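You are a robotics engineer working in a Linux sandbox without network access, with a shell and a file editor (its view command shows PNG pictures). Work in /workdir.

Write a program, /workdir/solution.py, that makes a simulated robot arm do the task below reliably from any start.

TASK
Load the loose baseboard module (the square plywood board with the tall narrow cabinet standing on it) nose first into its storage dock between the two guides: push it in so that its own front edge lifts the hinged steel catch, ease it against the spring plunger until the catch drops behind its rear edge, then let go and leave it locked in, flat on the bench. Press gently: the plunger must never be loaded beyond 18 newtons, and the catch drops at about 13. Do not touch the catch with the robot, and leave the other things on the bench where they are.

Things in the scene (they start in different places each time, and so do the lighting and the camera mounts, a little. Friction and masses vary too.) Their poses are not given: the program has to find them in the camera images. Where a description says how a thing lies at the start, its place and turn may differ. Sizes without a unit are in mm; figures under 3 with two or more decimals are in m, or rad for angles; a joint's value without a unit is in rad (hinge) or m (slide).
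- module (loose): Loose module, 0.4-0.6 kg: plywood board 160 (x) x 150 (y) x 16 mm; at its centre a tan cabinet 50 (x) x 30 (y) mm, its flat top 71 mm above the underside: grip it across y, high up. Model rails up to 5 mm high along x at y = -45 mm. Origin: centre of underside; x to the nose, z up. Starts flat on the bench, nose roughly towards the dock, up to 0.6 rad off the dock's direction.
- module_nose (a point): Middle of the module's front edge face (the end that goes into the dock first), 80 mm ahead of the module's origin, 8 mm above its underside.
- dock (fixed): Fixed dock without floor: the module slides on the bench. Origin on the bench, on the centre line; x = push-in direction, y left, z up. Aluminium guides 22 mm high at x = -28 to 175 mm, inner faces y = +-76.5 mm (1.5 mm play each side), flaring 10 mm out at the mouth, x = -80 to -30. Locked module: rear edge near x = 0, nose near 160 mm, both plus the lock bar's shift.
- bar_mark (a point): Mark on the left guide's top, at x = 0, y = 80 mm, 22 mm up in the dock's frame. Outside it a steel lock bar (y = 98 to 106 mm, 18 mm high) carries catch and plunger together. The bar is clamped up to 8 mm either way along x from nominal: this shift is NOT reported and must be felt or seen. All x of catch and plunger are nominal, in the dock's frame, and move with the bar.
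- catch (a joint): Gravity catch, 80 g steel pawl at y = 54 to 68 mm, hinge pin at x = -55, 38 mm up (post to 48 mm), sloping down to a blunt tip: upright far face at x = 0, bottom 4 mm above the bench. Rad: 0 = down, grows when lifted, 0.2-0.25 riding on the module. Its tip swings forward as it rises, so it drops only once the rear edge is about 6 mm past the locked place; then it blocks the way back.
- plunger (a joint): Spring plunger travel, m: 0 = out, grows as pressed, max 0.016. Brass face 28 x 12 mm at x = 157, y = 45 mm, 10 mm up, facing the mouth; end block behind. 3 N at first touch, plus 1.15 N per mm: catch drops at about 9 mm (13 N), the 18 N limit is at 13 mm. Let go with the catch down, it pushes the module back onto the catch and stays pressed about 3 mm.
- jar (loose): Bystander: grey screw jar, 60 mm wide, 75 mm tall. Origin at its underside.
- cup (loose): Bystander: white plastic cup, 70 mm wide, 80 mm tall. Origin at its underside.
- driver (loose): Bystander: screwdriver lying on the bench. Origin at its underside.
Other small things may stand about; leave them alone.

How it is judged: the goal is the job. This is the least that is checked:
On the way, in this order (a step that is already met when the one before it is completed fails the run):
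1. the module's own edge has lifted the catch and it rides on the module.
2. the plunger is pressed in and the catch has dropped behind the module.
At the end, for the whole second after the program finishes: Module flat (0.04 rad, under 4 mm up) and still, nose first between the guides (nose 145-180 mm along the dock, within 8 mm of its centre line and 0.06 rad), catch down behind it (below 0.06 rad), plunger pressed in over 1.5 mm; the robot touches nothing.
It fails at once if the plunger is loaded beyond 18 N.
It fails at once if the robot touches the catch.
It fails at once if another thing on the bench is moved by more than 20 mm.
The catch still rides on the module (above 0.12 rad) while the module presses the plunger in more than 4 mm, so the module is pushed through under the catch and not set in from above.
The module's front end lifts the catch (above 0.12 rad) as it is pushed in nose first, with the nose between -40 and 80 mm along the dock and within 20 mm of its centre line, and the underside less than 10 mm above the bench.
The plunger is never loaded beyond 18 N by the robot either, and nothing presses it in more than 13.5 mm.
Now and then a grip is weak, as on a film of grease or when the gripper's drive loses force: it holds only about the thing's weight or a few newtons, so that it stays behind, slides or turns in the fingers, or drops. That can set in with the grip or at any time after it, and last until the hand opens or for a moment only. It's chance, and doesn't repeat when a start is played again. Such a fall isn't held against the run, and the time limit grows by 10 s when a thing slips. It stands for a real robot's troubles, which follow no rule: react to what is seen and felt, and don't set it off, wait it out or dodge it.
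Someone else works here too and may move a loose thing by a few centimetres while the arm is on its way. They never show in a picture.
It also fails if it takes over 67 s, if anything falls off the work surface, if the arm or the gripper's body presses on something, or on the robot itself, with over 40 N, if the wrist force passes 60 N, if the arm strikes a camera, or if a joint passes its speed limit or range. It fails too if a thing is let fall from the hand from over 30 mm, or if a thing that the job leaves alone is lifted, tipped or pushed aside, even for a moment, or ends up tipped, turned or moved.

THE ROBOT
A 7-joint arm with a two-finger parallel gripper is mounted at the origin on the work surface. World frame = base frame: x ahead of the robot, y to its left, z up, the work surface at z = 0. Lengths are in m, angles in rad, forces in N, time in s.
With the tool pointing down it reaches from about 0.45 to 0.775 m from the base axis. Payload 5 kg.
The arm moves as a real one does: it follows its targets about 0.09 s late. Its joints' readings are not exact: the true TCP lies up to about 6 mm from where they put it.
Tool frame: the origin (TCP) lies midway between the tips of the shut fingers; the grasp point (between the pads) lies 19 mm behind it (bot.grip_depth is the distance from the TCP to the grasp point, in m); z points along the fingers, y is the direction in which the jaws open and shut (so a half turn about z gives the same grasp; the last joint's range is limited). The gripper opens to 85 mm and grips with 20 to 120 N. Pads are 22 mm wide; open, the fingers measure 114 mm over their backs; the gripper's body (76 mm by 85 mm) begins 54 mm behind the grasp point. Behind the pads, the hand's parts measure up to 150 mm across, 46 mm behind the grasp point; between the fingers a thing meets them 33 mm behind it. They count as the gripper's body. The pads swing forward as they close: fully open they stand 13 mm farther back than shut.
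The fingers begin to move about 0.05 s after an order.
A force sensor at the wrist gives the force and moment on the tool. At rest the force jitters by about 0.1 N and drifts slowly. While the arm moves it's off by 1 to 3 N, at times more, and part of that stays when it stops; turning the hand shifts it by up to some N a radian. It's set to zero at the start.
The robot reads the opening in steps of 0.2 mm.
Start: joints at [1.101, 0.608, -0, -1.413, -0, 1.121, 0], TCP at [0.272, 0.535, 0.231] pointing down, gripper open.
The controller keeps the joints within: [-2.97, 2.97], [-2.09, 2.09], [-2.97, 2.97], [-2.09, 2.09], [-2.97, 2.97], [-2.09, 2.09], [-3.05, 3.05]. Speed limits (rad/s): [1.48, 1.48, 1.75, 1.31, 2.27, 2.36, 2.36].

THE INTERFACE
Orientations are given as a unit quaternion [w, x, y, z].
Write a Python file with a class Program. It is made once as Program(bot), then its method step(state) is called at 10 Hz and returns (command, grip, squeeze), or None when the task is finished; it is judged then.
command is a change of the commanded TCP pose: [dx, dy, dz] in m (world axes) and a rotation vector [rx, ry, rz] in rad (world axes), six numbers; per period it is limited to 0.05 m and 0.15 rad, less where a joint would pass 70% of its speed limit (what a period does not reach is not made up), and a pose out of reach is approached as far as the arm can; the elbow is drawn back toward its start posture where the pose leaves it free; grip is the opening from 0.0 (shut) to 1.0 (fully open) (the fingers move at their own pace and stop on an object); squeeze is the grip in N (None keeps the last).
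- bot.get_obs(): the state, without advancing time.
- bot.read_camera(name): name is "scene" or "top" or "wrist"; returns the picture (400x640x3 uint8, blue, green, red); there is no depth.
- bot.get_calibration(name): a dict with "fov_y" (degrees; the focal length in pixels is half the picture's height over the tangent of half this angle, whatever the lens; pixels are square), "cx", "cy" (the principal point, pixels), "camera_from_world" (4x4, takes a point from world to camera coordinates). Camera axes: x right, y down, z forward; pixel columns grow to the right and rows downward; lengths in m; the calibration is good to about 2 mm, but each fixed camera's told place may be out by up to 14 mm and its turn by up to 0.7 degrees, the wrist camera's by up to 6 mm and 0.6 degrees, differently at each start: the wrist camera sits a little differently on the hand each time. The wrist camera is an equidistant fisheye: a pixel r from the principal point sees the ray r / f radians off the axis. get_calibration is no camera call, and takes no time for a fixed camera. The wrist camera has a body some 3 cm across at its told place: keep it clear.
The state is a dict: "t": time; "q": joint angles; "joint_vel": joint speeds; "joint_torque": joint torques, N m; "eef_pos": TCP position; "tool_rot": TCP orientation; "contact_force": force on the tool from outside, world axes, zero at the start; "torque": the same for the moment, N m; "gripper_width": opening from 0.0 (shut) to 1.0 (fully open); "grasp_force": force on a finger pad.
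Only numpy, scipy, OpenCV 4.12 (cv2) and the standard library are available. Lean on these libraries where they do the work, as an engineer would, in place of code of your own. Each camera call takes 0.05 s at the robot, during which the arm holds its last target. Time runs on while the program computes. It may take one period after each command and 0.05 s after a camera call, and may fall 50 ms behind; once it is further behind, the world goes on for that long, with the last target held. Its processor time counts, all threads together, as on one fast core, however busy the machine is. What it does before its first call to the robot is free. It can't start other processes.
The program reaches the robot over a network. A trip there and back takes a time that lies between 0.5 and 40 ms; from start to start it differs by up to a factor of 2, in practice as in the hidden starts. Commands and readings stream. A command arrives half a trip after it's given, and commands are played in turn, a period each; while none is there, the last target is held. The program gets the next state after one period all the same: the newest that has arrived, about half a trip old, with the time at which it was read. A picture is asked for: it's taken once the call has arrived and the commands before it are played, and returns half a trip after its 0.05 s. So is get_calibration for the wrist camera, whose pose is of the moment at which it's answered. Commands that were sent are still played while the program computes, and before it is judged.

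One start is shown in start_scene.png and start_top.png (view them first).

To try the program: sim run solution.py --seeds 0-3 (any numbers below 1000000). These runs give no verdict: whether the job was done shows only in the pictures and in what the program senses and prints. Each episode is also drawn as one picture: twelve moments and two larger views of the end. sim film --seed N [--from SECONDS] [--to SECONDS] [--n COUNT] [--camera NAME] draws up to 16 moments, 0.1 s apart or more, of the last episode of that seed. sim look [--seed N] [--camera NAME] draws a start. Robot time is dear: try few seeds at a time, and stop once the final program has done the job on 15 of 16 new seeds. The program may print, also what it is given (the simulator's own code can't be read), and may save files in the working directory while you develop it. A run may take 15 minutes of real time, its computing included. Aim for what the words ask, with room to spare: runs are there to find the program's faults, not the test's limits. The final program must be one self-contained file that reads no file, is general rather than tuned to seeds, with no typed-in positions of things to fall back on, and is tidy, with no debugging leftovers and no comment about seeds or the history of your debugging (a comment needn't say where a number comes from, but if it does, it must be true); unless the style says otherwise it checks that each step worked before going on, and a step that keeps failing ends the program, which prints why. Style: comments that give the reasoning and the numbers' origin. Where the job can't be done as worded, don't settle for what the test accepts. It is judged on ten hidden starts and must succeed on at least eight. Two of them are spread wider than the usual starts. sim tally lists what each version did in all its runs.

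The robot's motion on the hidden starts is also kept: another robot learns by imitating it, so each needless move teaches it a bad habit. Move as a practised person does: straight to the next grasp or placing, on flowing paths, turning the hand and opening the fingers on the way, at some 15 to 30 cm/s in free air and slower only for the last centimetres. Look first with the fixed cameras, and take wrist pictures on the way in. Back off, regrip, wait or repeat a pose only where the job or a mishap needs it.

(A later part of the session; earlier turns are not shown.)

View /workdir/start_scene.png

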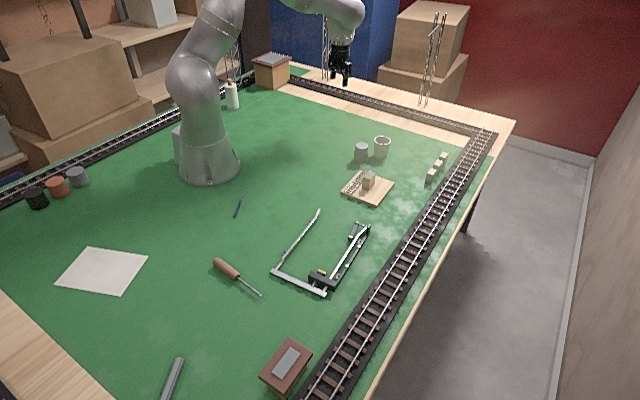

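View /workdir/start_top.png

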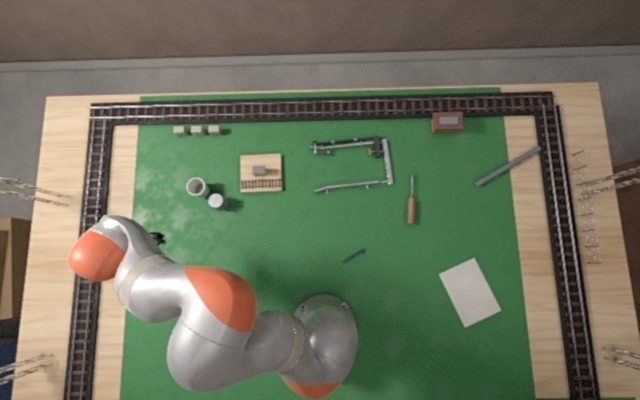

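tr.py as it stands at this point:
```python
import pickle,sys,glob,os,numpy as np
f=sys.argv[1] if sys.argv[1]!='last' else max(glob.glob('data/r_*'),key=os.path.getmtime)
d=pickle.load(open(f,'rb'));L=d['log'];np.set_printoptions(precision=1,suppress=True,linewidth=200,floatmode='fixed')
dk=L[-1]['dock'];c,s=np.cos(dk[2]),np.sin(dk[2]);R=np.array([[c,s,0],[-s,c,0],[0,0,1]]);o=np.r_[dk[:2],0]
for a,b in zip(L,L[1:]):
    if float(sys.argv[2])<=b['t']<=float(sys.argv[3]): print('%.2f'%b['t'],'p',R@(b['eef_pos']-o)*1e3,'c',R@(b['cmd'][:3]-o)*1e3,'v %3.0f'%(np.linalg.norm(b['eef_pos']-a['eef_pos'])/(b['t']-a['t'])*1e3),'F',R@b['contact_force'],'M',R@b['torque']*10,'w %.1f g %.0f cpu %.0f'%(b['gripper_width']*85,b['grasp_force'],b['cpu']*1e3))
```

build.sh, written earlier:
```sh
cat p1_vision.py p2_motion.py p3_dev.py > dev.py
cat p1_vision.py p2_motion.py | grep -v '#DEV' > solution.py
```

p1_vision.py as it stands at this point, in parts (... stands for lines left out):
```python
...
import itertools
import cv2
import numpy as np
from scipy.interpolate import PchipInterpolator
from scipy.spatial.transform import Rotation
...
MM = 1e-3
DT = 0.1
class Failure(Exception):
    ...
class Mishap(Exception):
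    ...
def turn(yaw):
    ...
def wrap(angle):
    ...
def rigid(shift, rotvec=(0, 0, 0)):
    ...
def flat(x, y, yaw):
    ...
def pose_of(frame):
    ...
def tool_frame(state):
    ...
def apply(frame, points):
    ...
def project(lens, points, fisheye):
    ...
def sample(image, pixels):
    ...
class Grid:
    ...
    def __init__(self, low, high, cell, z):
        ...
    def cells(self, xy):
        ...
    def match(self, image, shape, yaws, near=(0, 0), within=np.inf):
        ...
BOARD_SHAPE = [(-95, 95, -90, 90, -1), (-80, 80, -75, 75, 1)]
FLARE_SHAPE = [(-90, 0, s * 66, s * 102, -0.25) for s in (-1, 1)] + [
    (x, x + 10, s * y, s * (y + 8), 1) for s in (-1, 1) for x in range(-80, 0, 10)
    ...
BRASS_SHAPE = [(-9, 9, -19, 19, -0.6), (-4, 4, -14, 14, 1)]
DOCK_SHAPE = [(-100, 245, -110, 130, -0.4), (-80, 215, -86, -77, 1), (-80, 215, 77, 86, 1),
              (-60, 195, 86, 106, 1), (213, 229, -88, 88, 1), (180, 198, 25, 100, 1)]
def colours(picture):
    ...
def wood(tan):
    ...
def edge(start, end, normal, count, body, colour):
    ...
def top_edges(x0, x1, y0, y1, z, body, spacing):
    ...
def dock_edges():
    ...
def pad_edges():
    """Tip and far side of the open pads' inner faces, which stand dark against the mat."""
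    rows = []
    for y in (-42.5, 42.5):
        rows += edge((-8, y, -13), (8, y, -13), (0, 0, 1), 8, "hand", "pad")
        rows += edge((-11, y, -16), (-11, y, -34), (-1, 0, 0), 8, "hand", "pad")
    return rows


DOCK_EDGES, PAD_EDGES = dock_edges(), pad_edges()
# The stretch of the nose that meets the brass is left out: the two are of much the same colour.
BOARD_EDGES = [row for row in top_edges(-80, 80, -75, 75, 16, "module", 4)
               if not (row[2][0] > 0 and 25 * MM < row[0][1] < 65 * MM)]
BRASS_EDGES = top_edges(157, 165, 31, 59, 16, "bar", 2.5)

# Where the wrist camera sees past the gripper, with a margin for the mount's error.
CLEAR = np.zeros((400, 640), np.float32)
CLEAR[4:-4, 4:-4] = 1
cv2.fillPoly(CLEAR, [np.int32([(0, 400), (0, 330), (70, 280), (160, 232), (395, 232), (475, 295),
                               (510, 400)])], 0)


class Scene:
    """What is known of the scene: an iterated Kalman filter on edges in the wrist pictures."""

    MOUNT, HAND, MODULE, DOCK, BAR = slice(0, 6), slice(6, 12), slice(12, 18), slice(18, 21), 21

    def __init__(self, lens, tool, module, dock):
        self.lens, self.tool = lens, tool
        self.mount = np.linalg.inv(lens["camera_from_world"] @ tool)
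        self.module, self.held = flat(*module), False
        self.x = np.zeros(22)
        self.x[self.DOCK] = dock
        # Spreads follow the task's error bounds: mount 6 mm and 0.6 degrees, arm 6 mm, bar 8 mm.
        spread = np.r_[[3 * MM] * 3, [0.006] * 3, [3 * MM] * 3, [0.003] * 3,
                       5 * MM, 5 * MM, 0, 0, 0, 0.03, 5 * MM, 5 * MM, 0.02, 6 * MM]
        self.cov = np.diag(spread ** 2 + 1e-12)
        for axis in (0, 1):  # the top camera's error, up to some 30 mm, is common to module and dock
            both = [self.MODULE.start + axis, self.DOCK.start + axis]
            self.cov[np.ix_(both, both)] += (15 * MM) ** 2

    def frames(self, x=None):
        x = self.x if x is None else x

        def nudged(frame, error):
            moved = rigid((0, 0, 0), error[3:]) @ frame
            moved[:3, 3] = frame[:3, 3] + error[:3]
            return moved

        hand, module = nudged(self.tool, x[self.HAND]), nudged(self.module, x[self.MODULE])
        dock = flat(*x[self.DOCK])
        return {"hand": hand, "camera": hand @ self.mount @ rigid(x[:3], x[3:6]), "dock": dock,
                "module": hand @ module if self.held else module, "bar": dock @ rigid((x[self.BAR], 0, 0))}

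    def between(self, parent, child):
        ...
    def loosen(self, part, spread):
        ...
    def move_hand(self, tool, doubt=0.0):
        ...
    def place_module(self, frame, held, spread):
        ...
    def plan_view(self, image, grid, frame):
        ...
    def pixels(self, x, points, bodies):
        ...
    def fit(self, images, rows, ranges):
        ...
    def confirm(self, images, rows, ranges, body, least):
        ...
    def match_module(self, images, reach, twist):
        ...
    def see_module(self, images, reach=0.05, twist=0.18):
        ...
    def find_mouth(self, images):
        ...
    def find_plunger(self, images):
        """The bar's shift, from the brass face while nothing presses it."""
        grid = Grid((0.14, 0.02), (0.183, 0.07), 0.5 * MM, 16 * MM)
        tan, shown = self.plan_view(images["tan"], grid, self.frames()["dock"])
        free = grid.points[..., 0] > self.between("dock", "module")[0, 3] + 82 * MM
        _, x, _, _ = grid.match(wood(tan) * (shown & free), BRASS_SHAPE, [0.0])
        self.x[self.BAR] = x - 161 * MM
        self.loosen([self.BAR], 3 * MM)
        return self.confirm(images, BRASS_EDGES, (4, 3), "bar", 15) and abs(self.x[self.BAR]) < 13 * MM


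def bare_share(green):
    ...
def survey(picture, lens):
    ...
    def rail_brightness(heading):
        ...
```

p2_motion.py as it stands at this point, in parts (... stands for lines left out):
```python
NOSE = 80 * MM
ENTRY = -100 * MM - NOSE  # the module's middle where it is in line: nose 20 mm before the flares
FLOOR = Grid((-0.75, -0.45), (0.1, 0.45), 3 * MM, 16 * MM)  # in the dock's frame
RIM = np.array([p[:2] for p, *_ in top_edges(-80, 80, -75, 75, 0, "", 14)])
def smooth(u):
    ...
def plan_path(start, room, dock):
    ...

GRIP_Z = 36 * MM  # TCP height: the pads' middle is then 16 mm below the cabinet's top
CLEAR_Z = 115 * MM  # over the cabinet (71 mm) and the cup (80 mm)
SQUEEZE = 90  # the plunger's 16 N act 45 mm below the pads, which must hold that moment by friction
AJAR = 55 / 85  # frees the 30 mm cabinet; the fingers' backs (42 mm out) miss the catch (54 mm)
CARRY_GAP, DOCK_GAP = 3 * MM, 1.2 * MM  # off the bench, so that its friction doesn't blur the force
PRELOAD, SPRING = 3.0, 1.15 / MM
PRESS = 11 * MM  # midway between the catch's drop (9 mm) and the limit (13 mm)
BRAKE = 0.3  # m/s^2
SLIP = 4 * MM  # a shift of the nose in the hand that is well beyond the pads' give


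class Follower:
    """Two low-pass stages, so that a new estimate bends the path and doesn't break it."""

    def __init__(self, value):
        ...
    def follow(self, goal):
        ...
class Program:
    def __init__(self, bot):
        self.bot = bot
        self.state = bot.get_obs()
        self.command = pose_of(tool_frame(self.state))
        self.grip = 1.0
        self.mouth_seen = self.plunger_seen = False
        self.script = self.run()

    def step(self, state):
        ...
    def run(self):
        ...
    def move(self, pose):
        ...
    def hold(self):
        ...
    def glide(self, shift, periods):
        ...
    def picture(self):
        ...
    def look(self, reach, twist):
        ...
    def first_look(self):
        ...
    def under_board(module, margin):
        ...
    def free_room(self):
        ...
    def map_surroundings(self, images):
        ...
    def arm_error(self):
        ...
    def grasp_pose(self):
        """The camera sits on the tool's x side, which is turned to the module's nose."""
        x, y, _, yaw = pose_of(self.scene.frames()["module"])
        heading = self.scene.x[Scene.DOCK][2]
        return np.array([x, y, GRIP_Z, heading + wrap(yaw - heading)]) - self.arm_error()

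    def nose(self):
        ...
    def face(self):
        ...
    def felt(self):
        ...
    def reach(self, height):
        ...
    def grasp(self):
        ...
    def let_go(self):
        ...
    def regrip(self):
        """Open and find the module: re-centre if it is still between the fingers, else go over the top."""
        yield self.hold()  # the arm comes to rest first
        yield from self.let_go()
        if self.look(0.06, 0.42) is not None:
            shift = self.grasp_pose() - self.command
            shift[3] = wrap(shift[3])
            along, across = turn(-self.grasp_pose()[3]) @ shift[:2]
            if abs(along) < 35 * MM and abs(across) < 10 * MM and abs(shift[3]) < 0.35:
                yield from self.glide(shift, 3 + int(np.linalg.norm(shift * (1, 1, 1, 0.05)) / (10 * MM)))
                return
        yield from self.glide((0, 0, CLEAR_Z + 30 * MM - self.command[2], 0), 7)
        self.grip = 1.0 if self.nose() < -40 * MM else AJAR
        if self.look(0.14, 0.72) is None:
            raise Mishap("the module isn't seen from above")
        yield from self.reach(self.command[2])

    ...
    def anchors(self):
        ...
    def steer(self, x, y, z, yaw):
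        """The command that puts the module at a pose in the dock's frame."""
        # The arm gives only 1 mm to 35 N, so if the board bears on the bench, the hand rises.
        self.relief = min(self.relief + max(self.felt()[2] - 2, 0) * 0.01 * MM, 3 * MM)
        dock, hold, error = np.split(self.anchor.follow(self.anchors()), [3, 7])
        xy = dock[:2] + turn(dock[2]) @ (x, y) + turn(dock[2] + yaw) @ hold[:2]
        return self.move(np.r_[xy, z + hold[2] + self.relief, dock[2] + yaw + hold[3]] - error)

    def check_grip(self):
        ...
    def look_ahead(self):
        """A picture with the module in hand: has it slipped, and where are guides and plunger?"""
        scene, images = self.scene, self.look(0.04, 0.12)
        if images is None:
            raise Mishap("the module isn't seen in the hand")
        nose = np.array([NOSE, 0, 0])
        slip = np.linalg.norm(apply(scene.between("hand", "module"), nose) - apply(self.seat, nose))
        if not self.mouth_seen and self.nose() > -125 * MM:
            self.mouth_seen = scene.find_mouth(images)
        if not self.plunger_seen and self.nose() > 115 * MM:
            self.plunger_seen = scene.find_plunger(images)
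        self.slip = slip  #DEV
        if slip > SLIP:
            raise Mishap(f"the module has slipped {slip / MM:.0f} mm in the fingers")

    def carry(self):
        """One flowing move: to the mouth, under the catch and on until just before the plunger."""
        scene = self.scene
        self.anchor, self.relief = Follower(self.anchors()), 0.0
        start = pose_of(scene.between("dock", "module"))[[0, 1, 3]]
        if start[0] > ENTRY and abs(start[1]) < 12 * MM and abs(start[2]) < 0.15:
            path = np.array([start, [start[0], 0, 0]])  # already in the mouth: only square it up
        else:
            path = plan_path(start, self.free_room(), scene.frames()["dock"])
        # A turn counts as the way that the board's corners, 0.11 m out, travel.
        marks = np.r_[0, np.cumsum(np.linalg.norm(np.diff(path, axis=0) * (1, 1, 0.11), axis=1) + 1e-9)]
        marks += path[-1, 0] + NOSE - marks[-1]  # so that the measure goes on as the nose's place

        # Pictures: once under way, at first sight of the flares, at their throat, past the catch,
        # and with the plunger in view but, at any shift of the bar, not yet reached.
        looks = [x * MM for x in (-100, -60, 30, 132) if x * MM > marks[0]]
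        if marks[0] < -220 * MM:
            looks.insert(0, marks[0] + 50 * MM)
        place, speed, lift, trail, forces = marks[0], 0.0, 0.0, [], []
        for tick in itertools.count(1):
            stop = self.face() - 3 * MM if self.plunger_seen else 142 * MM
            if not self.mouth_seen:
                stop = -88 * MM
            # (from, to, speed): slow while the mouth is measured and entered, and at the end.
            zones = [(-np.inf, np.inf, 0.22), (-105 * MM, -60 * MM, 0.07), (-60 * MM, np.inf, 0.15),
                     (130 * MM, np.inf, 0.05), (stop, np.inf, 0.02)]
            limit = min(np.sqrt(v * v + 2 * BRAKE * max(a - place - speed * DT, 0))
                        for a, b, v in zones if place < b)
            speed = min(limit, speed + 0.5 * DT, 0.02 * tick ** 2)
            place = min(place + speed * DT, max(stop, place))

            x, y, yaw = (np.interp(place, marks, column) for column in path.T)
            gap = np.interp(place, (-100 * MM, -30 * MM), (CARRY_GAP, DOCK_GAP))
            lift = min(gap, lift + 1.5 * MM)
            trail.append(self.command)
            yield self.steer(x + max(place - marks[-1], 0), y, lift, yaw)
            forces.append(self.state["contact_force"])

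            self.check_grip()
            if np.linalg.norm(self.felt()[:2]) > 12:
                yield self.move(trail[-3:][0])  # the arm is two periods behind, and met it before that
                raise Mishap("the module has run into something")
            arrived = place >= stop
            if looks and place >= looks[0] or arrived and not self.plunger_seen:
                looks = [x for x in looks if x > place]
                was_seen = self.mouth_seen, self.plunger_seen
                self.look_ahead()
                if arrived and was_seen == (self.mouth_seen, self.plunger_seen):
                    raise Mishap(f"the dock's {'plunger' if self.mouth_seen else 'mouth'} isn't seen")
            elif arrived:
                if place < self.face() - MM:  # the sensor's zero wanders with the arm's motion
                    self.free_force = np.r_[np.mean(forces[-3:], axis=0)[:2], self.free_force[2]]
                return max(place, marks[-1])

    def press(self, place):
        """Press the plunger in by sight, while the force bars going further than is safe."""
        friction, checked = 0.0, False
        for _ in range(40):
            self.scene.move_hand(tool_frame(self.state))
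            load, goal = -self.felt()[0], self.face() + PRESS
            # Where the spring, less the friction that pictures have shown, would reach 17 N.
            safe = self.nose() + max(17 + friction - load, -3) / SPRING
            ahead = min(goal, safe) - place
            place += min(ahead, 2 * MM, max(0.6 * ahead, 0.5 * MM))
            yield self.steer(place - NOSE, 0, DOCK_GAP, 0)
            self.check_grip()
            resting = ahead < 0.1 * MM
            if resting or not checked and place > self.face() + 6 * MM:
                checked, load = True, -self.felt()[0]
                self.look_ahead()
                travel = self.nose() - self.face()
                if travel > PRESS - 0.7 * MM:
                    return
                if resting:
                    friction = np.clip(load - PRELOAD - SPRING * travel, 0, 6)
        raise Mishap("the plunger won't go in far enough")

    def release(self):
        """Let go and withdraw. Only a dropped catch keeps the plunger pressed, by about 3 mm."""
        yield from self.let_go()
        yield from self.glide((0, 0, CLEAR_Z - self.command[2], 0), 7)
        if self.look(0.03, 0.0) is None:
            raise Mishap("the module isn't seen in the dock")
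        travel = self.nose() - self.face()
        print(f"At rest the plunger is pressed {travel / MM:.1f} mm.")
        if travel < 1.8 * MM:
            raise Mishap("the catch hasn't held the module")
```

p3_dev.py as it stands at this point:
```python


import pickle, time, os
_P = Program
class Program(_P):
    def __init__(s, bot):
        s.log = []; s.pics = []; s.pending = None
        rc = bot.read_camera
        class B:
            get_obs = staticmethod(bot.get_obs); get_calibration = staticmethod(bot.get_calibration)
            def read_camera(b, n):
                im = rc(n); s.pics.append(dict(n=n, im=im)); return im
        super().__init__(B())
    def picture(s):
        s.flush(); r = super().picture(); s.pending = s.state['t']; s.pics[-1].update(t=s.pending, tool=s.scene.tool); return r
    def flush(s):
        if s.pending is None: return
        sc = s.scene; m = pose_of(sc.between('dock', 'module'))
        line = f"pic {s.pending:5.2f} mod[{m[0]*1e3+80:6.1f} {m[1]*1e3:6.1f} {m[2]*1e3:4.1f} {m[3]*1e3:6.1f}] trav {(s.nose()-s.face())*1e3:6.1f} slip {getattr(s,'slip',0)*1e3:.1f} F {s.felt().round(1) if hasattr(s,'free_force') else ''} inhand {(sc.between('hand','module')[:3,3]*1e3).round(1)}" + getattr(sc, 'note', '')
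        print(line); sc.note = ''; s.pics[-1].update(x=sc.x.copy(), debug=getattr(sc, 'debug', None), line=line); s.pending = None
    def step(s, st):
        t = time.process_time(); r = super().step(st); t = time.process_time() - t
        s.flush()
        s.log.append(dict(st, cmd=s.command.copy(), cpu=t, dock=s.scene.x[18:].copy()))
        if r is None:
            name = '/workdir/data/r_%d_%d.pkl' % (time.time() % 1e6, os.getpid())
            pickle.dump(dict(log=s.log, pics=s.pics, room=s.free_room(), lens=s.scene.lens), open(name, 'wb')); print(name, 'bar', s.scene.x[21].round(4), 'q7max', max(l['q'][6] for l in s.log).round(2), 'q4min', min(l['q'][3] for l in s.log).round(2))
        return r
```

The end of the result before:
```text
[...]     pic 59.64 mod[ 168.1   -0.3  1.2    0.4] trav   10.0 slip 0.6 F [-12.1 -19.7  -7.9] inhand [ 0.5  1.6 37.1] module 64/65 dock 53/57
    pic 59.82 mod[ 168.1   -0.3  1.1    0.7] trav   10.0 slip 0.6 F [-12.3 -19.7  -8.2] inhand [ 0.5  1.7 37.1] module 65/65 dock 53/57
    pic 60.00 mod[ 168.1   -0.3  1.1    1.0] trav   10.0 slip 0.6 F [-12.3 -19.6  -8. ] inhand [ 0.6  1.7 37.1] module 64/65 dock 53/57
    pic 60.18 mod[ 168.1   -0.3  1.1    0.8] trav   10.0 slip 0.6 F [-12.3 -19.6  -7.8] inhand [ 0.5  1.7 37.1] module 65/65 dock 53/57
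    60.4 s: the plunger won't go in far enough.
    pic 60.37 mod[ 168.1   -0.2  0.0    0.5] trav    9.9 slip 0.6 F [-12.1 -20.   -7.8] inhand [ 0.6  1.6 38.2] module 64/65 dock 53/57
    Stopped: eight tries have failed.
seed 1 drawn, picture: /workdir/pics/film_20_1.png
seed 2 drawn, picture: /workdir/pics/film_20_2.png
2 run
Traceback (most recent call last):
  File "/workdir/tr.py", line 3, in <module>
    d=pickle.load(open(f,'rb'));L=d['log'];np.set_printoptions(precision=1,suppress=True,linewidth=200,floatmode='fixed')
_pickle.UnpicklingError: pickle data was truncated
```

```bash
cd /workdir; rm data/r_*; python3 - <<'E'
def rep(a,b):
    global s
    assert a in s,a
    s=s.replace(a,b)
s=open('p1_vision.py').read()
rep("    MOUNT, HAND, MODULE, DOCK, BAR = slice(0, 6), slice(6, 12), slice(12, 18), slice(18, 21), 21\n",
"""    # The state: small errors (shift, turn) of the camera's mount, the hand and the module, then the
    # dock's (x, y, yaw), the bar's shift and the plunger's travel.
    MOUNT, HAND, MODULE, DOCK, BAR, TRAVEL = slice(0, 6), slice(6, 12), slice(12, 18), slice(18, 21), 21, 22
""")
rep("np.zeros(22)","np.zeros(23)");rep("0.02, 6 * MM]","0.02, 6 * MM, 0]")
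rep('''"module": hand @ module if self.held else module, "bar": dock @ rigid((x[self.BAR], 0, 0))}''','''"module": hand @ module if self.held else module,
                "brass": dock @ rigid((x[self.BAR] + x[self.TRAVEL], 0, 0))}''')
rep("rigid(x[:3], x[3:6])","rigid(*np.split(x[self.MOUNT], 2))")
rep('''16, "bar", 2.5)
''','''16, "brass", 2)
BRASS_BACK = [row for row in BRASS_EDGES if row[2][0] > 0]
''')
rep('''(4, 3), "bar", 15) and abs(self.x[self.BAR]) < 13 * MM
''','''(4, 3), "brass", 18) and abs(self.x[self.BAR]) < 13 * MM

    def see_travel(self, images, guess):
        """The plunger's travel, from the back of the brass; the guess if that isn't made out."""
        self.x[self.TRAVEL] = guess
        self.loosen([self.TRAVEL], 3 * MM)
        self.confirm(images, BRASS_BACK, (5, 3), "brass", 7)
        return self.x[self.TRAVEL]
''')
open('p1_vision.py','w').write(s)

s=open('p2_motion.py').read()
a=s.index("    def press(self");b=s.index("    def release")
s=s[:a]+'''    def press(self, place):
        """Press the plunger in by sight, while the force bars going further than is safe."""
        give, friction, advance = GIVE, 0.0, 2 * MM
        for _ in range(30):
            self.scene.move_hand(tool_frame(self.state))
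            nose, load = self.nose(), -self.felt()[0]
            goal = min(self.face() + PRESS + give, nose + (MOST_LOAD + friction - load) / SPRING)
            ahead = goal - nose - advance  # the last command has yet to show in the readings
            there = abs(advance) < 0.6 * MM and ahead < 0.25 * MM
            advance = np.clip(0.7 * ahead, -2 * MM, 2 * MM)
            place += advance
            yield self.steer(place - NOSE, 0, DOCK_GAP, 0)
            self.check_grip()
            if there:
                load = -self.felt()[0]
                travel = self.scene.see_travel(self.look_ahead(), self.nose() - self.face() - GIVE)
                if travel > PRESS - 0.6 * MM:
                    return
                give, advance = self.nose() - self.face() - travel, 0.0
                friction = np.clip(load - PRELOAD - SPRING * travel, 0, 6)
        raise Mishap("the plunger won't go in far enough")

'''+s[b:]
rep('''in the fingers")

    def carry''','''in the fingers")
        return images

    def carry''')
rep('''        if self.look(0.03, 0.0) is None:
            raise Mishap("the module isn't seen in the dock")
        travel = self.nose() - self.face()
''','''        images = self.look(0.05, 0.0)
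        if images is None:
            raise Mishap("the module isn't seen in the dock")
        travel = self.scene.see_travel(images, max(self.nose() - self.face(), 0))
''')
rep('''PRESS = 11 * MM  # midway between the catch's drop (9 mm) and the limit (13 mm)
''','''PRESS = 11.2 * MM  # midway between the catch's drop (9 mm, later by 0.4 at the gap) and the limit (13)
GIVE = 0.5 * MM  # what pads and contacts yield at that load
MOST_LOAD = 17.0
''')
rep("self.anchor, self.relief = Follower(self.anchors()), 0.0","self.anchor, self.relief = Follower(self.anchors()), np.zeros(2)")
rep('''        # The arm gives only 1 mm to 35 N, so if the board bears on the bench, the hand rises.
        self.relief = min(self.relief + max(self.felt()[2] - 2, 0) * 0.01 * MM, 3 * MM)
''','''        # The arm yields only 1 mm to 12-35 N, so the hand gives way when the board bears on a guide
        # or on the bench by more than the sensor's error. (Hanging free, it pulls down by 4-6 N.)
        _, side, up = self.felt()
        bearing = np.array([side - np.clip(side, -3, 3), max(up - 2, 0)])
        self.relief = np.clip(self.relief + bearing * 0.01 * MM, -3 * MM, 3 * MM)
        y, z = (y, z) + self.relief
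''')
rep("z + hold[2] + self.relief","z + hold[2]")
rep("self.free_force = np.r_[np.mean(forces[-3:], axis=0)[:2], self.free_force[2]]",
"""along = scene.frames()["dock"][:3, 0]
                    self.free_force = self.free_force + along * ((np.mean(forces[-3:], axis=0) - self.free_force) @ along)""")
rep('''        heading = self.scene.x[Scene.DOCK][2]
''','''        heading = self.scene.x[Scene.DOCK][2]
        x, y = (x, y) + turn(yaw) @ (0, self.seat[1, 3])  # the jaws' true middle, known from any grip before
''')
rep("        self.grip = 1.0\n        self.mouth","        self.grip = 1.0\n        self.seat = np.eye(4)  # the module in the hand's frame when last gripped\n        self.mouth")
open('p2_motion.py','w').write(s)

s=open('p3_dev.py').read()
rep("s.pics.append(dict(n=n, im=im))","s.pics.append(dict(n=n, im=im if len(s.pics) < 30 else None))")
rep("trav {(s.nose()-s.face())*1e3:6.1f}","trav {(s.nose()-s.face())*1e3:6.1f} brass {sc.x[22]*1e3:.1f}")
rep("print(line);","len(s.pics) < 32 and print(line);")
open('p3_dev.py','w').write(s)
E
sh build.sh; sim run dev.py --seeds 2; python3 tr.py last 3 20
```

```text
seed 2: ran (15.36 s, 0.18 s of it while the program computed)
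  peaks (forces smoothed over 0.04 s; joint_speed as a share of its limit): {'wrist_N': 17.3, 'joint_speed': 0.41}; upsets: ['module was moved 19 mm at 2.1 s']
  printed:
    pic  0.36 mod[-155.9 -143.6  0.0   30.0] trav -314.3 brass 0.0 slip 0.0 F [0. 0. 0.] inhand [-151.9  291.6  231.3] hand 31/32
    pic  2.34 mod[-143.1 -129.7  0.0   19.2] trav -301.0 brass 0.0 slip 0.0 F [ 2.5  2.8 -1.7] inhand [103.   -4.2 152.7] module 121/123
    pic  3.02 mod[-144.6 -128.5 -0.0   30.7] trav -303.0 brass 0.0 slip 0.0 F [ 0.6  0.6 -2.4] inhand [  1.7  -5.6 110.6] module 82/82
    pic  3.70 mod[-144.1 -127.9 -0.0   35.1] trav -302.8 brass 0.0 slip 0.0 F [-0.4 -0.6 -2. ] inhand [ 0.1 -0.4 50.3] module 67/67
    path gap0 67 min 24 len 0.142 start [-0.224 -0.128  0.032]
    pic  4.58 mod[-143.7 -127.9  0.0   32.4] trav -302.2 brass 0.0 slip 0.0 F [-0.2  0.7  6.4] inhand [ 0.1 -0.3 35.8] module 63/64
    4.7 s: the grip has gone weak.
    pic  5.06 mod[-143.3 -125.9  0.0   29.7] trav -301.7 brass 0.0 slip 0.0 F [-0.7 -0.2 -0.1] inhand [ 0.2 -0.2 37. ] module 62/64
    path gap0 67 min 24 len 0.140 start [-0.223 -0.126  0.033]
    pic  5.84 mod[-143.2 -126.0  0.0   33.2] trav -301.7 brass 0.0 slip 0.0 F [ 1.  -1.2  8.8] inhand [-0.2 -0.2 36.1] module 63/64
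    pic  6.42 mod[-139.9  -81.5  2.9   28.3] trav -298.2 brass 0.0 slip 0.0 F [ 1.5  7.1 -5.2] inhand [-0.2 -0.2 36.1] module 63/64
    pic  7.21 mod[-108.3   -3.4  1.6   23.6] trav -266.4 brass 0.0 slip 0.1 F [ 2.1  0.6 -5. ] inhand [-0.2 -0.2 36.1] module 63/64 mouth 7.0 -0.5 dock 33/36
    pic  7.88 mod[ -60.2   -0.3  2.2    0.5] trav -217.2 brass 0.0 slip 0.2 F [ 3.1  0.  -5.3] inhand [-0.2 -0.1 36.1] module 61/64 dock 66/74
    pic  8.57 mod[  20.6   -0.4  1.3   -1.0] trav -136.3 brass 0.0 slip 0.2 F [-4.2  1.  -3.1] inhand [-0.3 -0.1 36. ] module 53/64 dock 95/97
    8.8 s: the module has run into something.
    pic  9.15 mod[   7.7   -0.4  0.0   -7.0] trav -149.0 brass 0.0 slip 0.2 F [ 0.3  0.4 -0.6] inhand [ 0.1  0.2 37.5] module 50/64 dock 101/104
    pic  9.93 mod[   7.8   -0.4  0.0   -5.5] trav -148.9 brass 0.0 slip 0.2 F [ 0.6 -1.1  6.9] inhand [-0.1 -0.1 36.2] module 50/64 dock 100/103
    pic 10.41 mod[  31.6   -0.5  0.7    0.0] trav -125.4 brass 0.0 slip 0.7 F [ 4.2  0.2 -5.4] inhand [-0.2  0.3 36.6] module 55/64 dock 94/95
    pic 11.39 mod[ 133.4   -0.6  1.3   -0.2] trav  -24.9 brass -0.0 slip 0.6 F [ 6.6  0.9 -3.2] inhand [-0.3  0.2 36.6] module 64/64 dock 76/76 brass 35/36
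    pic 13.07 mod[ 170.1   -0.3  0.0    3.8] trav   11.6 brass 11.2 slip 0.8 F [-8.1 -1.2 -1. ] inhand [-0.4  0.3 37.9] module 64/64 dock 52/56 brass 12/14
    At rest the plunger is pressed 3.3 mm.
    The module is locked in its dock.
    pic 14.05 mod[ 161.4   -0.4 -0.0   -8.3] trav    3.4 brass 3.3 slip 0.8 F [7.1 0.6 1.3] inhand [-10.6   1.7 110.3] module 75/75 dock 72/72 brass 13/14
    /workdir/data/r_218539_4961.pkl bar 0.0013 q7max 2.04 q4min -1.71
seed 2 drawn, picture: /workdir/pics/film_21_2.png
1 run
3.12 p [-228.9 -130.6  102.6] c [-229.7 -128.7   82.1] v  69 F [-0.1 -0.2  2.1] M [-0.2  0.1  0.1] w 85.1 g 0 cpu 0
3.22 p [-229.1 -129.3   93.3] c [-230.3 -128.5   72.1] v  94 F [ 1.1 -0.1  0.1] M [0.2 0.1 0.2] w 85.1 g 0 cpu 0
3.32 p [-229.7 -128.7   82.5] c [-230.6 -128.3   62.8] v 108 F [0.5 0.0 0.2] M [0.1 0.1 0.0] w 85.1 g 0 cpu 0
3.42 p [-230.2 -128.5   72.4] c [-230.7 -128.3   52.8] v 101 F [ 0.2 -0.3 -0.2] M [0.1 0.2 0.1] w 85.1 g 0 cpu 1
3.52 p [-230.5 -128.3   62.9] c [-230.8 -128.2   43.8] v  96 F [-0.6  0.3  0.6] M [0.1 0.1 0.1] w 85.1 g 0 cpu 0
3.62 p [-230.7 -128.2   53.1] c [-230.7 -128.1   37.7] v  98 F [ 0.7 -0.7  0.0] M [-0.0  0.0  0.1] w 85.1 g 0 cpu 23
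3.80 p [-230.7 -128.2   43.0] c [-230.7 -128.0   36.2] v  55 F [-0.3 -0.3  1.9] M [ 0.1  0.2 -0.2] w 85.1 g 0 cpu 0
3.90 p [-230.7 -128.1   38.4] c [-230.7 -128.0   36.2] v  46 F [ 0.1 -0.5 -0.5] M [-0.2 -0.0 -0.0] w 85.1 g 0 cpu 0
4.00 p [-230.6 -128.0   36.4] c [-230.7 -128.0   36.2] v  20 F [-0.2 -0.1 -0.4] M [-0.1  0.0  0.0] w 82.6 g 0 cpu 0
4.10 p [-230.6 -128.0   36.2] c [-230.7 -128.0   36.2] v   3 F [ 0.4 -0.0 -0.0] M [ 0.0  0.2 -0.2] w 69.4 g 0 cpu 0
4.20 p [-230.6 -128.0   36.2] c [-230.7 -128.0   36.2] v   0 F [ 0.3 -0.3  0.2] M [ 0.0 -0.1  0.1] w 55.1 g 0 cpu 0
4.30 p [-230.6 -128.0   36.2] c [-230.7 -128.0   36.2] v   0 F [0.5 0.1 0.1] M [-0.0  0.0  0.0] w 39.8 g 0 cpu 0
4.40 p [-230.7 -127.8   36.4] c [-230.7 -128.0   36.2] v   3 F [ 0.7 -0.4  0.4] M [-0.6 -1.0 -0.1] w 29.0 g 89 cpu 0
4.50 p [-230.7 -127.8   36.4] c [-230.7 -125.8   37.9] v   0 F [0.6 0.4 7.8] M [ 0.4 -1.6 -0.0] w 29.0 g 90 cpu 32
4.68 p [-230.6 -127.7   36.4] c [-230.7 -125.8   37.9] v   1 F [ 0.3 -1.7 -2.6] M [-2.9  0.1  0.2] w 29.6 g 27 cpu 0
4.78 p [-230.7 -126.3   37.5] c [-230.7 -125.8   37.9] v  18 F [-0.0 -0.6 -2.0] M [-2.1 -0.1  0.1] w 29.6 g 25 cpu 0
4.88 p [-230.7 -125.9   37.8] c [-230.7 -125.8   37.9] v   5 F [0.1 0.2 0.3] M [ 0.1 -0.1 -0.1] w 32.0 g 0 cpu 0
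4.98 p [-230.7 -125.8   37.9] c [-230.7 -125.8   37.6] v   1 F [ 0.2 -0.1 -0.3] M [-0.1  0.1 -0.1] w 46.5 g 0 cpu 30
5.16 p [-230.7 -125.8   37.9] c [-230.6 -125.8   37.1] v   0 F [ 0.0 -0.4  0.2] M [-0.0  0.2 -0.1] w 55.1 g 0 cpu 0
5.26 p [-230.7 -125.8   37.6] c [-230.5 -125.8   36.8] v   3 F [ 0.0 -0.1  0.1] M [-0.0  0.1 -0.0] w 55.1 g 0 cpu 0
5.36 p [-230.6 -125.8   37.2] c [-230.5 -125.8   36.8] v   4 F [ 0.1 -0.4  0.1] M [-0.0  0.1  0.0] w 55.1 g 0 cpu 0
5.46 p [-230.5 -125.8   36.9] c [-230.5 -125.8   36.8] v   3 F [-0.2 -0.3 -0.2] M [ 0.1  0.1 -0.0] w 52.6 g 0 cpu 0
5.56 p [-230.5 -125.8   36.8] c [-230.5 -125.8   36.8] v   0 F [-0.1 -0.6  0.3] M [-0.1  0.2  0.2] w 38.2 g 0 cpu 0
5.66 p [-230.6 -125.8   37.0] c [-230.5 -125.8   36.8] v   2 F [ 1.0 -2.1 10.0] M [-4.9 -2.0  0.5] w 29.0 g 89 cpu 0
5.76 p [-230.6 -125.8   37.0] c [-230.6 -123.8   38.6] v   0 F [ 1.0 -1.8  9.2] M [-4.1 -2.3  0.7] w 29.0 g 89 cpu 25
5.94 p [-230.5 -125.6   37.2] c [-230.6 -116.8   40.1] v   1 F [-0.0 -1.3 -5.5] M [-0.5  0.2  0.0] w 29.0 g 89 cpu 0
6.04 p [-230.5 -123.3   38.4] c [-230.3 -104.8   40.1] v  27 F [-0.5 -1.9 -4.9] M [-1.2 -0.0  0.2] w 29.0 g 89 cpu 0
6.14 p [-230.6 -116.3   39.7] c [-229.1  -87.8   40.1] v  71 F [ 0.0 -2.1 -4.7] M [-1.3  0.2  0.0] w 29.0 g 89 cpu 0
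6.24 p [-230.2 -104.4   39.9] c [-225.9  -66.1   40.1] v 119 F [ 0.3 -2.1 -5.2] M [-1.2  0.3  0.1] w 29.0 g 89 cpu 0
6.34 p [-229.0  -87.6   39.9] c [-221.6  -47.4   40.1] v 169 F [-1.4 -2.3 -5.1] M [-1.5  0.6  0.1] w 29.0 g 89 cpu 17
6.53 p [-225.3  -63.8   39.9] c [-216.4  -31.9   40.1] v 131 F [-0.7 -4.3 -5.6] M [-4.2  1.2  0.1] w 29.0 g 89 cpu 0
6.62 p [-221.7  -48.3   39.9] c [-210.8  -19.5   40.1] v 160 F [ 0.6 -0.0 -4.8] M [ 0.4  0.5 -0.0] w 29.0 g 89 cpu 0
6.72 p [-216.5  -32.8   39.9] c [-205.0  -10.2   40.1] v 163 F [-1.2  0.8 -5.3] M [ 1.1  0.2 -0.0] w 29.0 g 89 cpu 0
6.83 p [-210.8  -20.3   39.9] c [-199.5   -3.9   40.1] v 137 F [-0.2  1.1 -4.5] M [0.8 0.2 0.1] w 29.0 g 89 cpu 1
6.92 p [-205.1  -11.0   39.9] c [-193.8    0.1   40.1] v 110 F [ 0.1  0.8 -4.1] M [ 0.9  0.1 -0.1] w 29.0 g 89 cpu 1
7.03 p [-199.5   -4.5   39.9] c [-186.9    1.1   40.0] v  85 F [-0.6  0.4 -5.1] M [0.8 0.2 0.1] w 29.0 g 89 cpu 0
7.12 p [-193.6   -0.6   39.9] c [-177.6    2.0   40.3] v  71 F [-0.6  1.0 -4.7] M [0.8 0.2 0.1] w 29.0 g 89 cpu 28
7.31 p [-185.6    1.0   39.8] c [-168.7    2.6   40.4] v  45 F [-2.4 -0.9 -4.8] M [-0.4  2.2  0.1] w 29.0 g 89 cpu 1
7.41 p [-177.8    1.8   40.1] c [-160.6    2.9   40.5] v  78 F [ 0.4 -0.4 -4.7] M [-0.0  0.1  0.0] w 29.0 g 89 cpu 0
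7.51 p [-168.9    2.4   40.2] c [-153.0    3.1   40.4] v  89 F [ 0.3  0.2 -5.5] M [ 0.1 -0.1 -0.1] w 29.0 g 89 cpu 0
7.61 p [-160.8    2.8   40.3] c [-145.7    3.2   40.3] v  82 F [ 0.2  0.2 -4.1] M [0.2 0.1 0.1] w 29.0 g 89 cpu 0
7.71 p [-153.1    3.0   40.2] c [-138.6    3.2   40.1] v  76 F [ 0.2 -0.4 -5.4] M [ 0.2 -0.0  0.0] w 29.0 g 89 cpu 0
7.81 p [-145.8    3.0   40.1] c [-126.7    3.3   39.7] v  73 F [ 0.4 -0.9 -4.9] M [0.1 0.1 0.1] w 29.0 g 89 cpu 23
7.98 p [-137.0    3.0   39.9] c [-111.9    3.3   39.3] v  51 F [-3.1 -0.6 -4.5] M [-0.0  3.0 -0.0] w 29.0 g 89 cpu 0
8.08 p [-126.5    3.1   39.5] c [-97.0   3.3  39.2] v 105 F [-1.5 -0.8 -4.4] M [-0.1  0.9  0.1] w 29.0 g 89 cpu 1
8.18 p [-112.1    3.2   39.1] c [-82.0   3.3  39.2] v 144 F [ 0.6 -0.3 -4.6] M [-0.0  0.2  0.1] w 29.0 g 89 cpu 1
8.28 p [-97.2   3.2  39.0] c [-67.1   3.3  39.2] v 149 F [-0.3 -0.7 -5.3] M [0.0 1.3 0.3] w 29.0 g 89 cpu 1
8.38 p [-82.3   3.2  39.0] c [-52.1   3.2  39.2] v 149 F [-1.0 -0.1 -4.7] M [0.1 1.0 0.2] w 29.0 g 89 cpu 0
8.48 p [-67.3   3.2  39.0] c [-36.8   3.3  39.1] v 150 F [-1.2 -2.4 -5.6] M [-3.3 26.6  1.3] w 29.0 g 102 cpu 20
8.67 p [-50.0   3.1  39.0] c [-76.8   3.3  39.2] v  94 F [-14.1  -2.9  -6.9] M [-2.3 18.3  1.0] w 29.0 g 106 cpu 1
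8.77 p [-44.3   3.4  38.9] c [-76.8   3.3  39.2] v  57 F [21.3 -1.8 -6.7] M [-3.0 11.3  1.3] w 29.0 g 104 cpu 0
8.87 p [-70.6   3.4  39.0] c [-76.8   3.3  39.2] v 263 F [ 1.3  1.2 -8.2] M [ 0.4  7.4 -0.1] w 29.0 g 106 cpu 0
8.97 p [-76.8   3.0  39.0] c [-76.8   3.3  39.2] v  62 F [-0.7 -0.0 -0.7] M [ 0.5  0.6 -0.1] w 31.4 g 0 cpu 0
9.07 p [-76.8   3.3  39.1] c [-76.8   3.2  38.8] v   3 F [ 0.3 -0.3 -0.1] M [ 0.1  0.1 -0.1] w 45.9 g 0 cpu 33
9.25 p [-76.8   3.3  39.1] c [-76.8   3.0  38.1] v   0 F [ 0.1 -0.2 -0.2] M [ 0.2 -0.2  0.1] w 55.1 g 0 cpu 0
9.35 p [-76.8   3.2  38.7] c [-76.8   2.9  37.7] v   4 F [-0.1 -0.1  0.0] M [-0.1  0.1  0.1] w 55.1 g 0 cpu 0
9.45 p [-76.8   3.0  38.1] c [-76.8   2.9  37.7] v   6 F [ 0.2 -0.6 -0.2] M [-0.0  0.2 -0.0] w 55.1 g 0 cpu 0
9.55 p [-76.8   2.9  37.7] c [-76.8   2.9  37.7] v   4 F [ 0.2 -0.6 -0.1] M [0.1 0.2 0.2] w 52.6 g 0 cpu 0
9.65 p [-76.8   2.9  37.7] c [-76.8   2.9  37.7] v   1 F [ 0.4 -0.6  0.1] M [-0.1  0.0 -0.0] w 38.2 g 0 cpu 0
9.75 p [-76.8   3.0  37.9] c [-76.8   2.9  37.7] v   2 F [ 1.2 -1.7  7.8] M [-1.1 -1.6  0.3] w 29.0 g 89 cpu 0
9.85 p [-76.8   3.0  37.9] c [-75.5   3.4  39.1] v   0 F [ 0.8 -1.7  7.1] M [-1.3 -0.9  0.2] w 29.0 g 89 cpu 21
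10.03 p [-76.7   3.0  38.0] c [-68.5   3.4  39.1] v   1 F [-1.2 -0.6 -4.2] M [0.4 1.4 0.5] w 29.0 g 89 cpu 0
10.12 p [-74.8   3.2  38.7] c [-56.5   3.4  39.1] v  20 F [-1.3  0.1 -5.0] M [-0.1  2.2  0.2] w 29.0 g 89 cpu 0
10.22 p [-68.0   3.2  38.9] c [-41.5   3.4  39.1] v  68 F [-1.2 -0.3 -5.2] M [-0.1  1.9 -0.3] w 29.0 g 89 cpu 0
10.32 p [-56.3   3.2  38.9] c [-26.1   3.5  39.2] v 116 F [-0.6  0.3 -5.9] M [-0.1  1.4  0.1] w 29.0 g 89 cpu 21
10.51 p [-39.5   3.2  39.0] c [-10.8   3.6  39.3] v  92 F [-4.3 -0.5 -5.1] M [-0.5  3.9  0.1] w 29.0 g 89 cpu 0
10.61 p [-26.4   3.3  39.1] c [ 4.4  3.6 39.4] v 131 F [-0.2 -0.0 -5.8] M [-0.1  0.9  0.0] w 29.0 g 89 cpu 0
10.71 p [-11.0   3.4  39.2] c [18.2  3.6 39.4] v 153 F [-1.0  0.3 -5.5] M [-0.2  0.2  0.3] w 29.0 g 89 cpu 0
10.81 p [ 4.0  3.5 39.2] c [28.9  3.6 39.4] v 150 F [ 0.2 -0.3 -5.4] M [-0.2 -0.2 -0.1] w 29.0 g 89 cpu 0
10.91 p [17.6  3.5 39.3] c [37.1  3.6 39.4] v 136 F [ 1.2 -0.2 -5.0] M [-0.3 -0.6  0.1] w 29.0 g 89 cpu 0
11.01 p [28.4  3.6 39.3] c [42.8  3.6 39.4] v 108 F [ 4.0 -0.2 -5.1] M [0.2 2.3 0.5] w 29.0 g 89 cpu 0
11.11 p [36.6  3.5 39.3] c [47.8  3.6 39.4] v  83 F [-8.3 -2.4 -5.0] M [-1.1 14.8  0.8] w 29.0 g 101 cpu 1
11.21 p [42.6  3.5 39.3] c [52.8  3.6 39.4] v  60 F [-3.9 -1.6 -5.1] M [-1.2 23.4  1.4] w 29.0 g 101 cpu 0
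11.31 p [47.7  3.5 39.3] c [57.6  3.8 39.4] v  51 F [ 1.3 -1.5 -5.6] M [-1.3 25.4  1.6] w 29.0 g 101 cpu 29
11.49 p [53.4  3.5 39.3] c [62.4  3.9 39.3] v  31 F [-2.4  0.2 -1.9] M [  0.9 -23.7  -1.4] w 29.0 g 101 cpu 0
11.59 p [57.5  3.6 39.2] c [67.3  4.0 39.3] v  40 F [-8.5  0.1 -3.4] M [  0.6 -18.0  -1.2] w 29.0 g 101 cpu 0
11.69 p [62.3  3.7 39.2] c [69.2  4.0 39.3] v  48 F [-11.2  -0.8  -6.4] M [ 0.1 -2.2 -0.2] w 29.0 g 102 cpu 0
11.79 p [66.8  3.8 39.1] c [71.2  4.1 39.2] v  45 F [-8.5 -1.1 -5.1] M [-0.6 14.3  0.9] w 29.0 g 102 cpu 0
11.89 p [69.2  3.9 39.1] c [73.2  4.1 39.2] v  24 F [-2.1 -1.2 -5.9] M [-1.0 24.5  1.4] w 29.0 g 101 cpu 1
11.99 p [71.2  3.9 39.1] c [75.2  4.1 39.2] v  20 F [ 6.0 -0.5 -6.3] M [-1.2 21.1  1.2] w 29.0 g 101 cpu 0
12.09 p [73.2  3.9 39.1] c [77.2  4.1 39.2] v  20 F [11.1  0.3 -8.7] M [-0.4  3.8  0.3] w 29.0 g 101 cpu 1
12.19 p [75.0  3.9 39.1] c [79.2  4.1 39.2] v  18 F [-14.3  -1.3  -3.8] M [1.1 6.7 1.9] w 28.8 g 97 cpu 0
12.29 p [76.8  3.9 39.1] c [81.2  4.1 39.2] v  18 F [-11.8  -1.0  -1.6] M [ 1.7 -5.2  1.6] w 29.0 g 98 cpu 0
12.39 p [78.6  3.9 39.1] c [83.2  4.1 39.2] v  18 F [ 0.4 -0.1 -3.2] M [0.6 0.2 2.4] w 29.0 g 100 cpu 0
12.49 p [80.4  4.0 39.1] c [85.2  4.1 39.2] v  18 F [-9.7  0.2 -4.7] M [ 0.4 22.0  4.5] w 28.8 g 92 cpu 0
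12.59 p [82.3  3.9 39.1] c [86.4  4.1 39.2] v  18 F [-11.2  -0.9  -3.6] M [-0.1 25.1  4.9] w 28.8 g 93 cpu 0
12.69 p [84.0  3.9 39.1] c [87.0  4.1 39.2] v  17 F [-12.5  -1.3  -2.5] M [-0.7 29.1  5.4] w 28.8 g 93 cpu 0
12.79 p [85.1  3.9 39.2] c [87.2  4.1 39.2] v  11 F [-14.6  -1.8  -1.8] M [-1.5 32.9  5.5] w 28.8 g 93 cpu 0
12.89 p [85.7  3.9 39.2] c [87.3  4.1 39.2] v   5 F [-15.7  -2.2  -1.1] M [-1.8 34.3  5.5] w 28.8 g 93 cpu 0
12.99 p [85.9  3.9 39.2] c [87.3  4.1 39.2] v   2 F [-15.4  -1.8  -1.0] M [-2.0 34.6  5.7] w 28.8 g 93 cpu 23
13.18 p [86.1  3.9 39.2] c [87.3  4.1 39.2] v   1 F [-2.5 -2.2  0.0] M [-3.7  3.9 -0.1] w 31.2 g 1 cpu 0
13.28 p [87.2  4.1 39.2] c [87.3  4.1 43.4] v  12 F [-0.1 -0.5  0.4] M [-0.1 -0.1 -0.1] w 45.7 g 0 cpu 1
13.38 p [87.3  4.0 39.8] c [87.3  4.1 54.3] v   6 F [ 0.1 -0.2 -1.2] M [-0.0  0.1  0.0] w 54.9 g 0 cpu 0
13.47 p [87.3  3.9 44.3] c [87.3  4.1 69.1] v  45 F [-0.0 -0.2 -1.7] M [-0.0 -0.0 -0.1] w 55.1 g 0 cpu 0
13.57 p [87.3  3.9 54.6] c [87.3  4.1 85.2] v 103 F [ 0.3 -0.5 -1.6] M [-0.0 -0.1 -0.2] w 55.1 g 0 cpu 0
13.68 p [87.3  4.1 69.0] c [ 87.3   4.1 100.0] v 143 F [ 0.3  0.1 -0.6] M [-0.2 -0.1 -0.1] w 55.1 g 0 cpu 0
13.78 p [87.3  4.2 84.7] c [ 87.3   4.1 110.8] v 157 F [-0.2 -0.0  0.5] M [ 0.2 -0.1 -0.2] w 55.1 g 0 cpu 0
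13.88 p [87.3  4.2 99.1] c [ 87.3   4.1 115.0] v 144 F [-0.0 -0.6  0.3] M [-0.1 -0.1 -0.0] w 55.1 g 0 cpu 0
13.97 p [ 87.3   4.3 109.6] c [ 87.3   4.1 115.0] v 105 F [-0.1 -0.3  1.4] M [0.1 0.0 0.0] w 55.1 g 0 cpu 19
```

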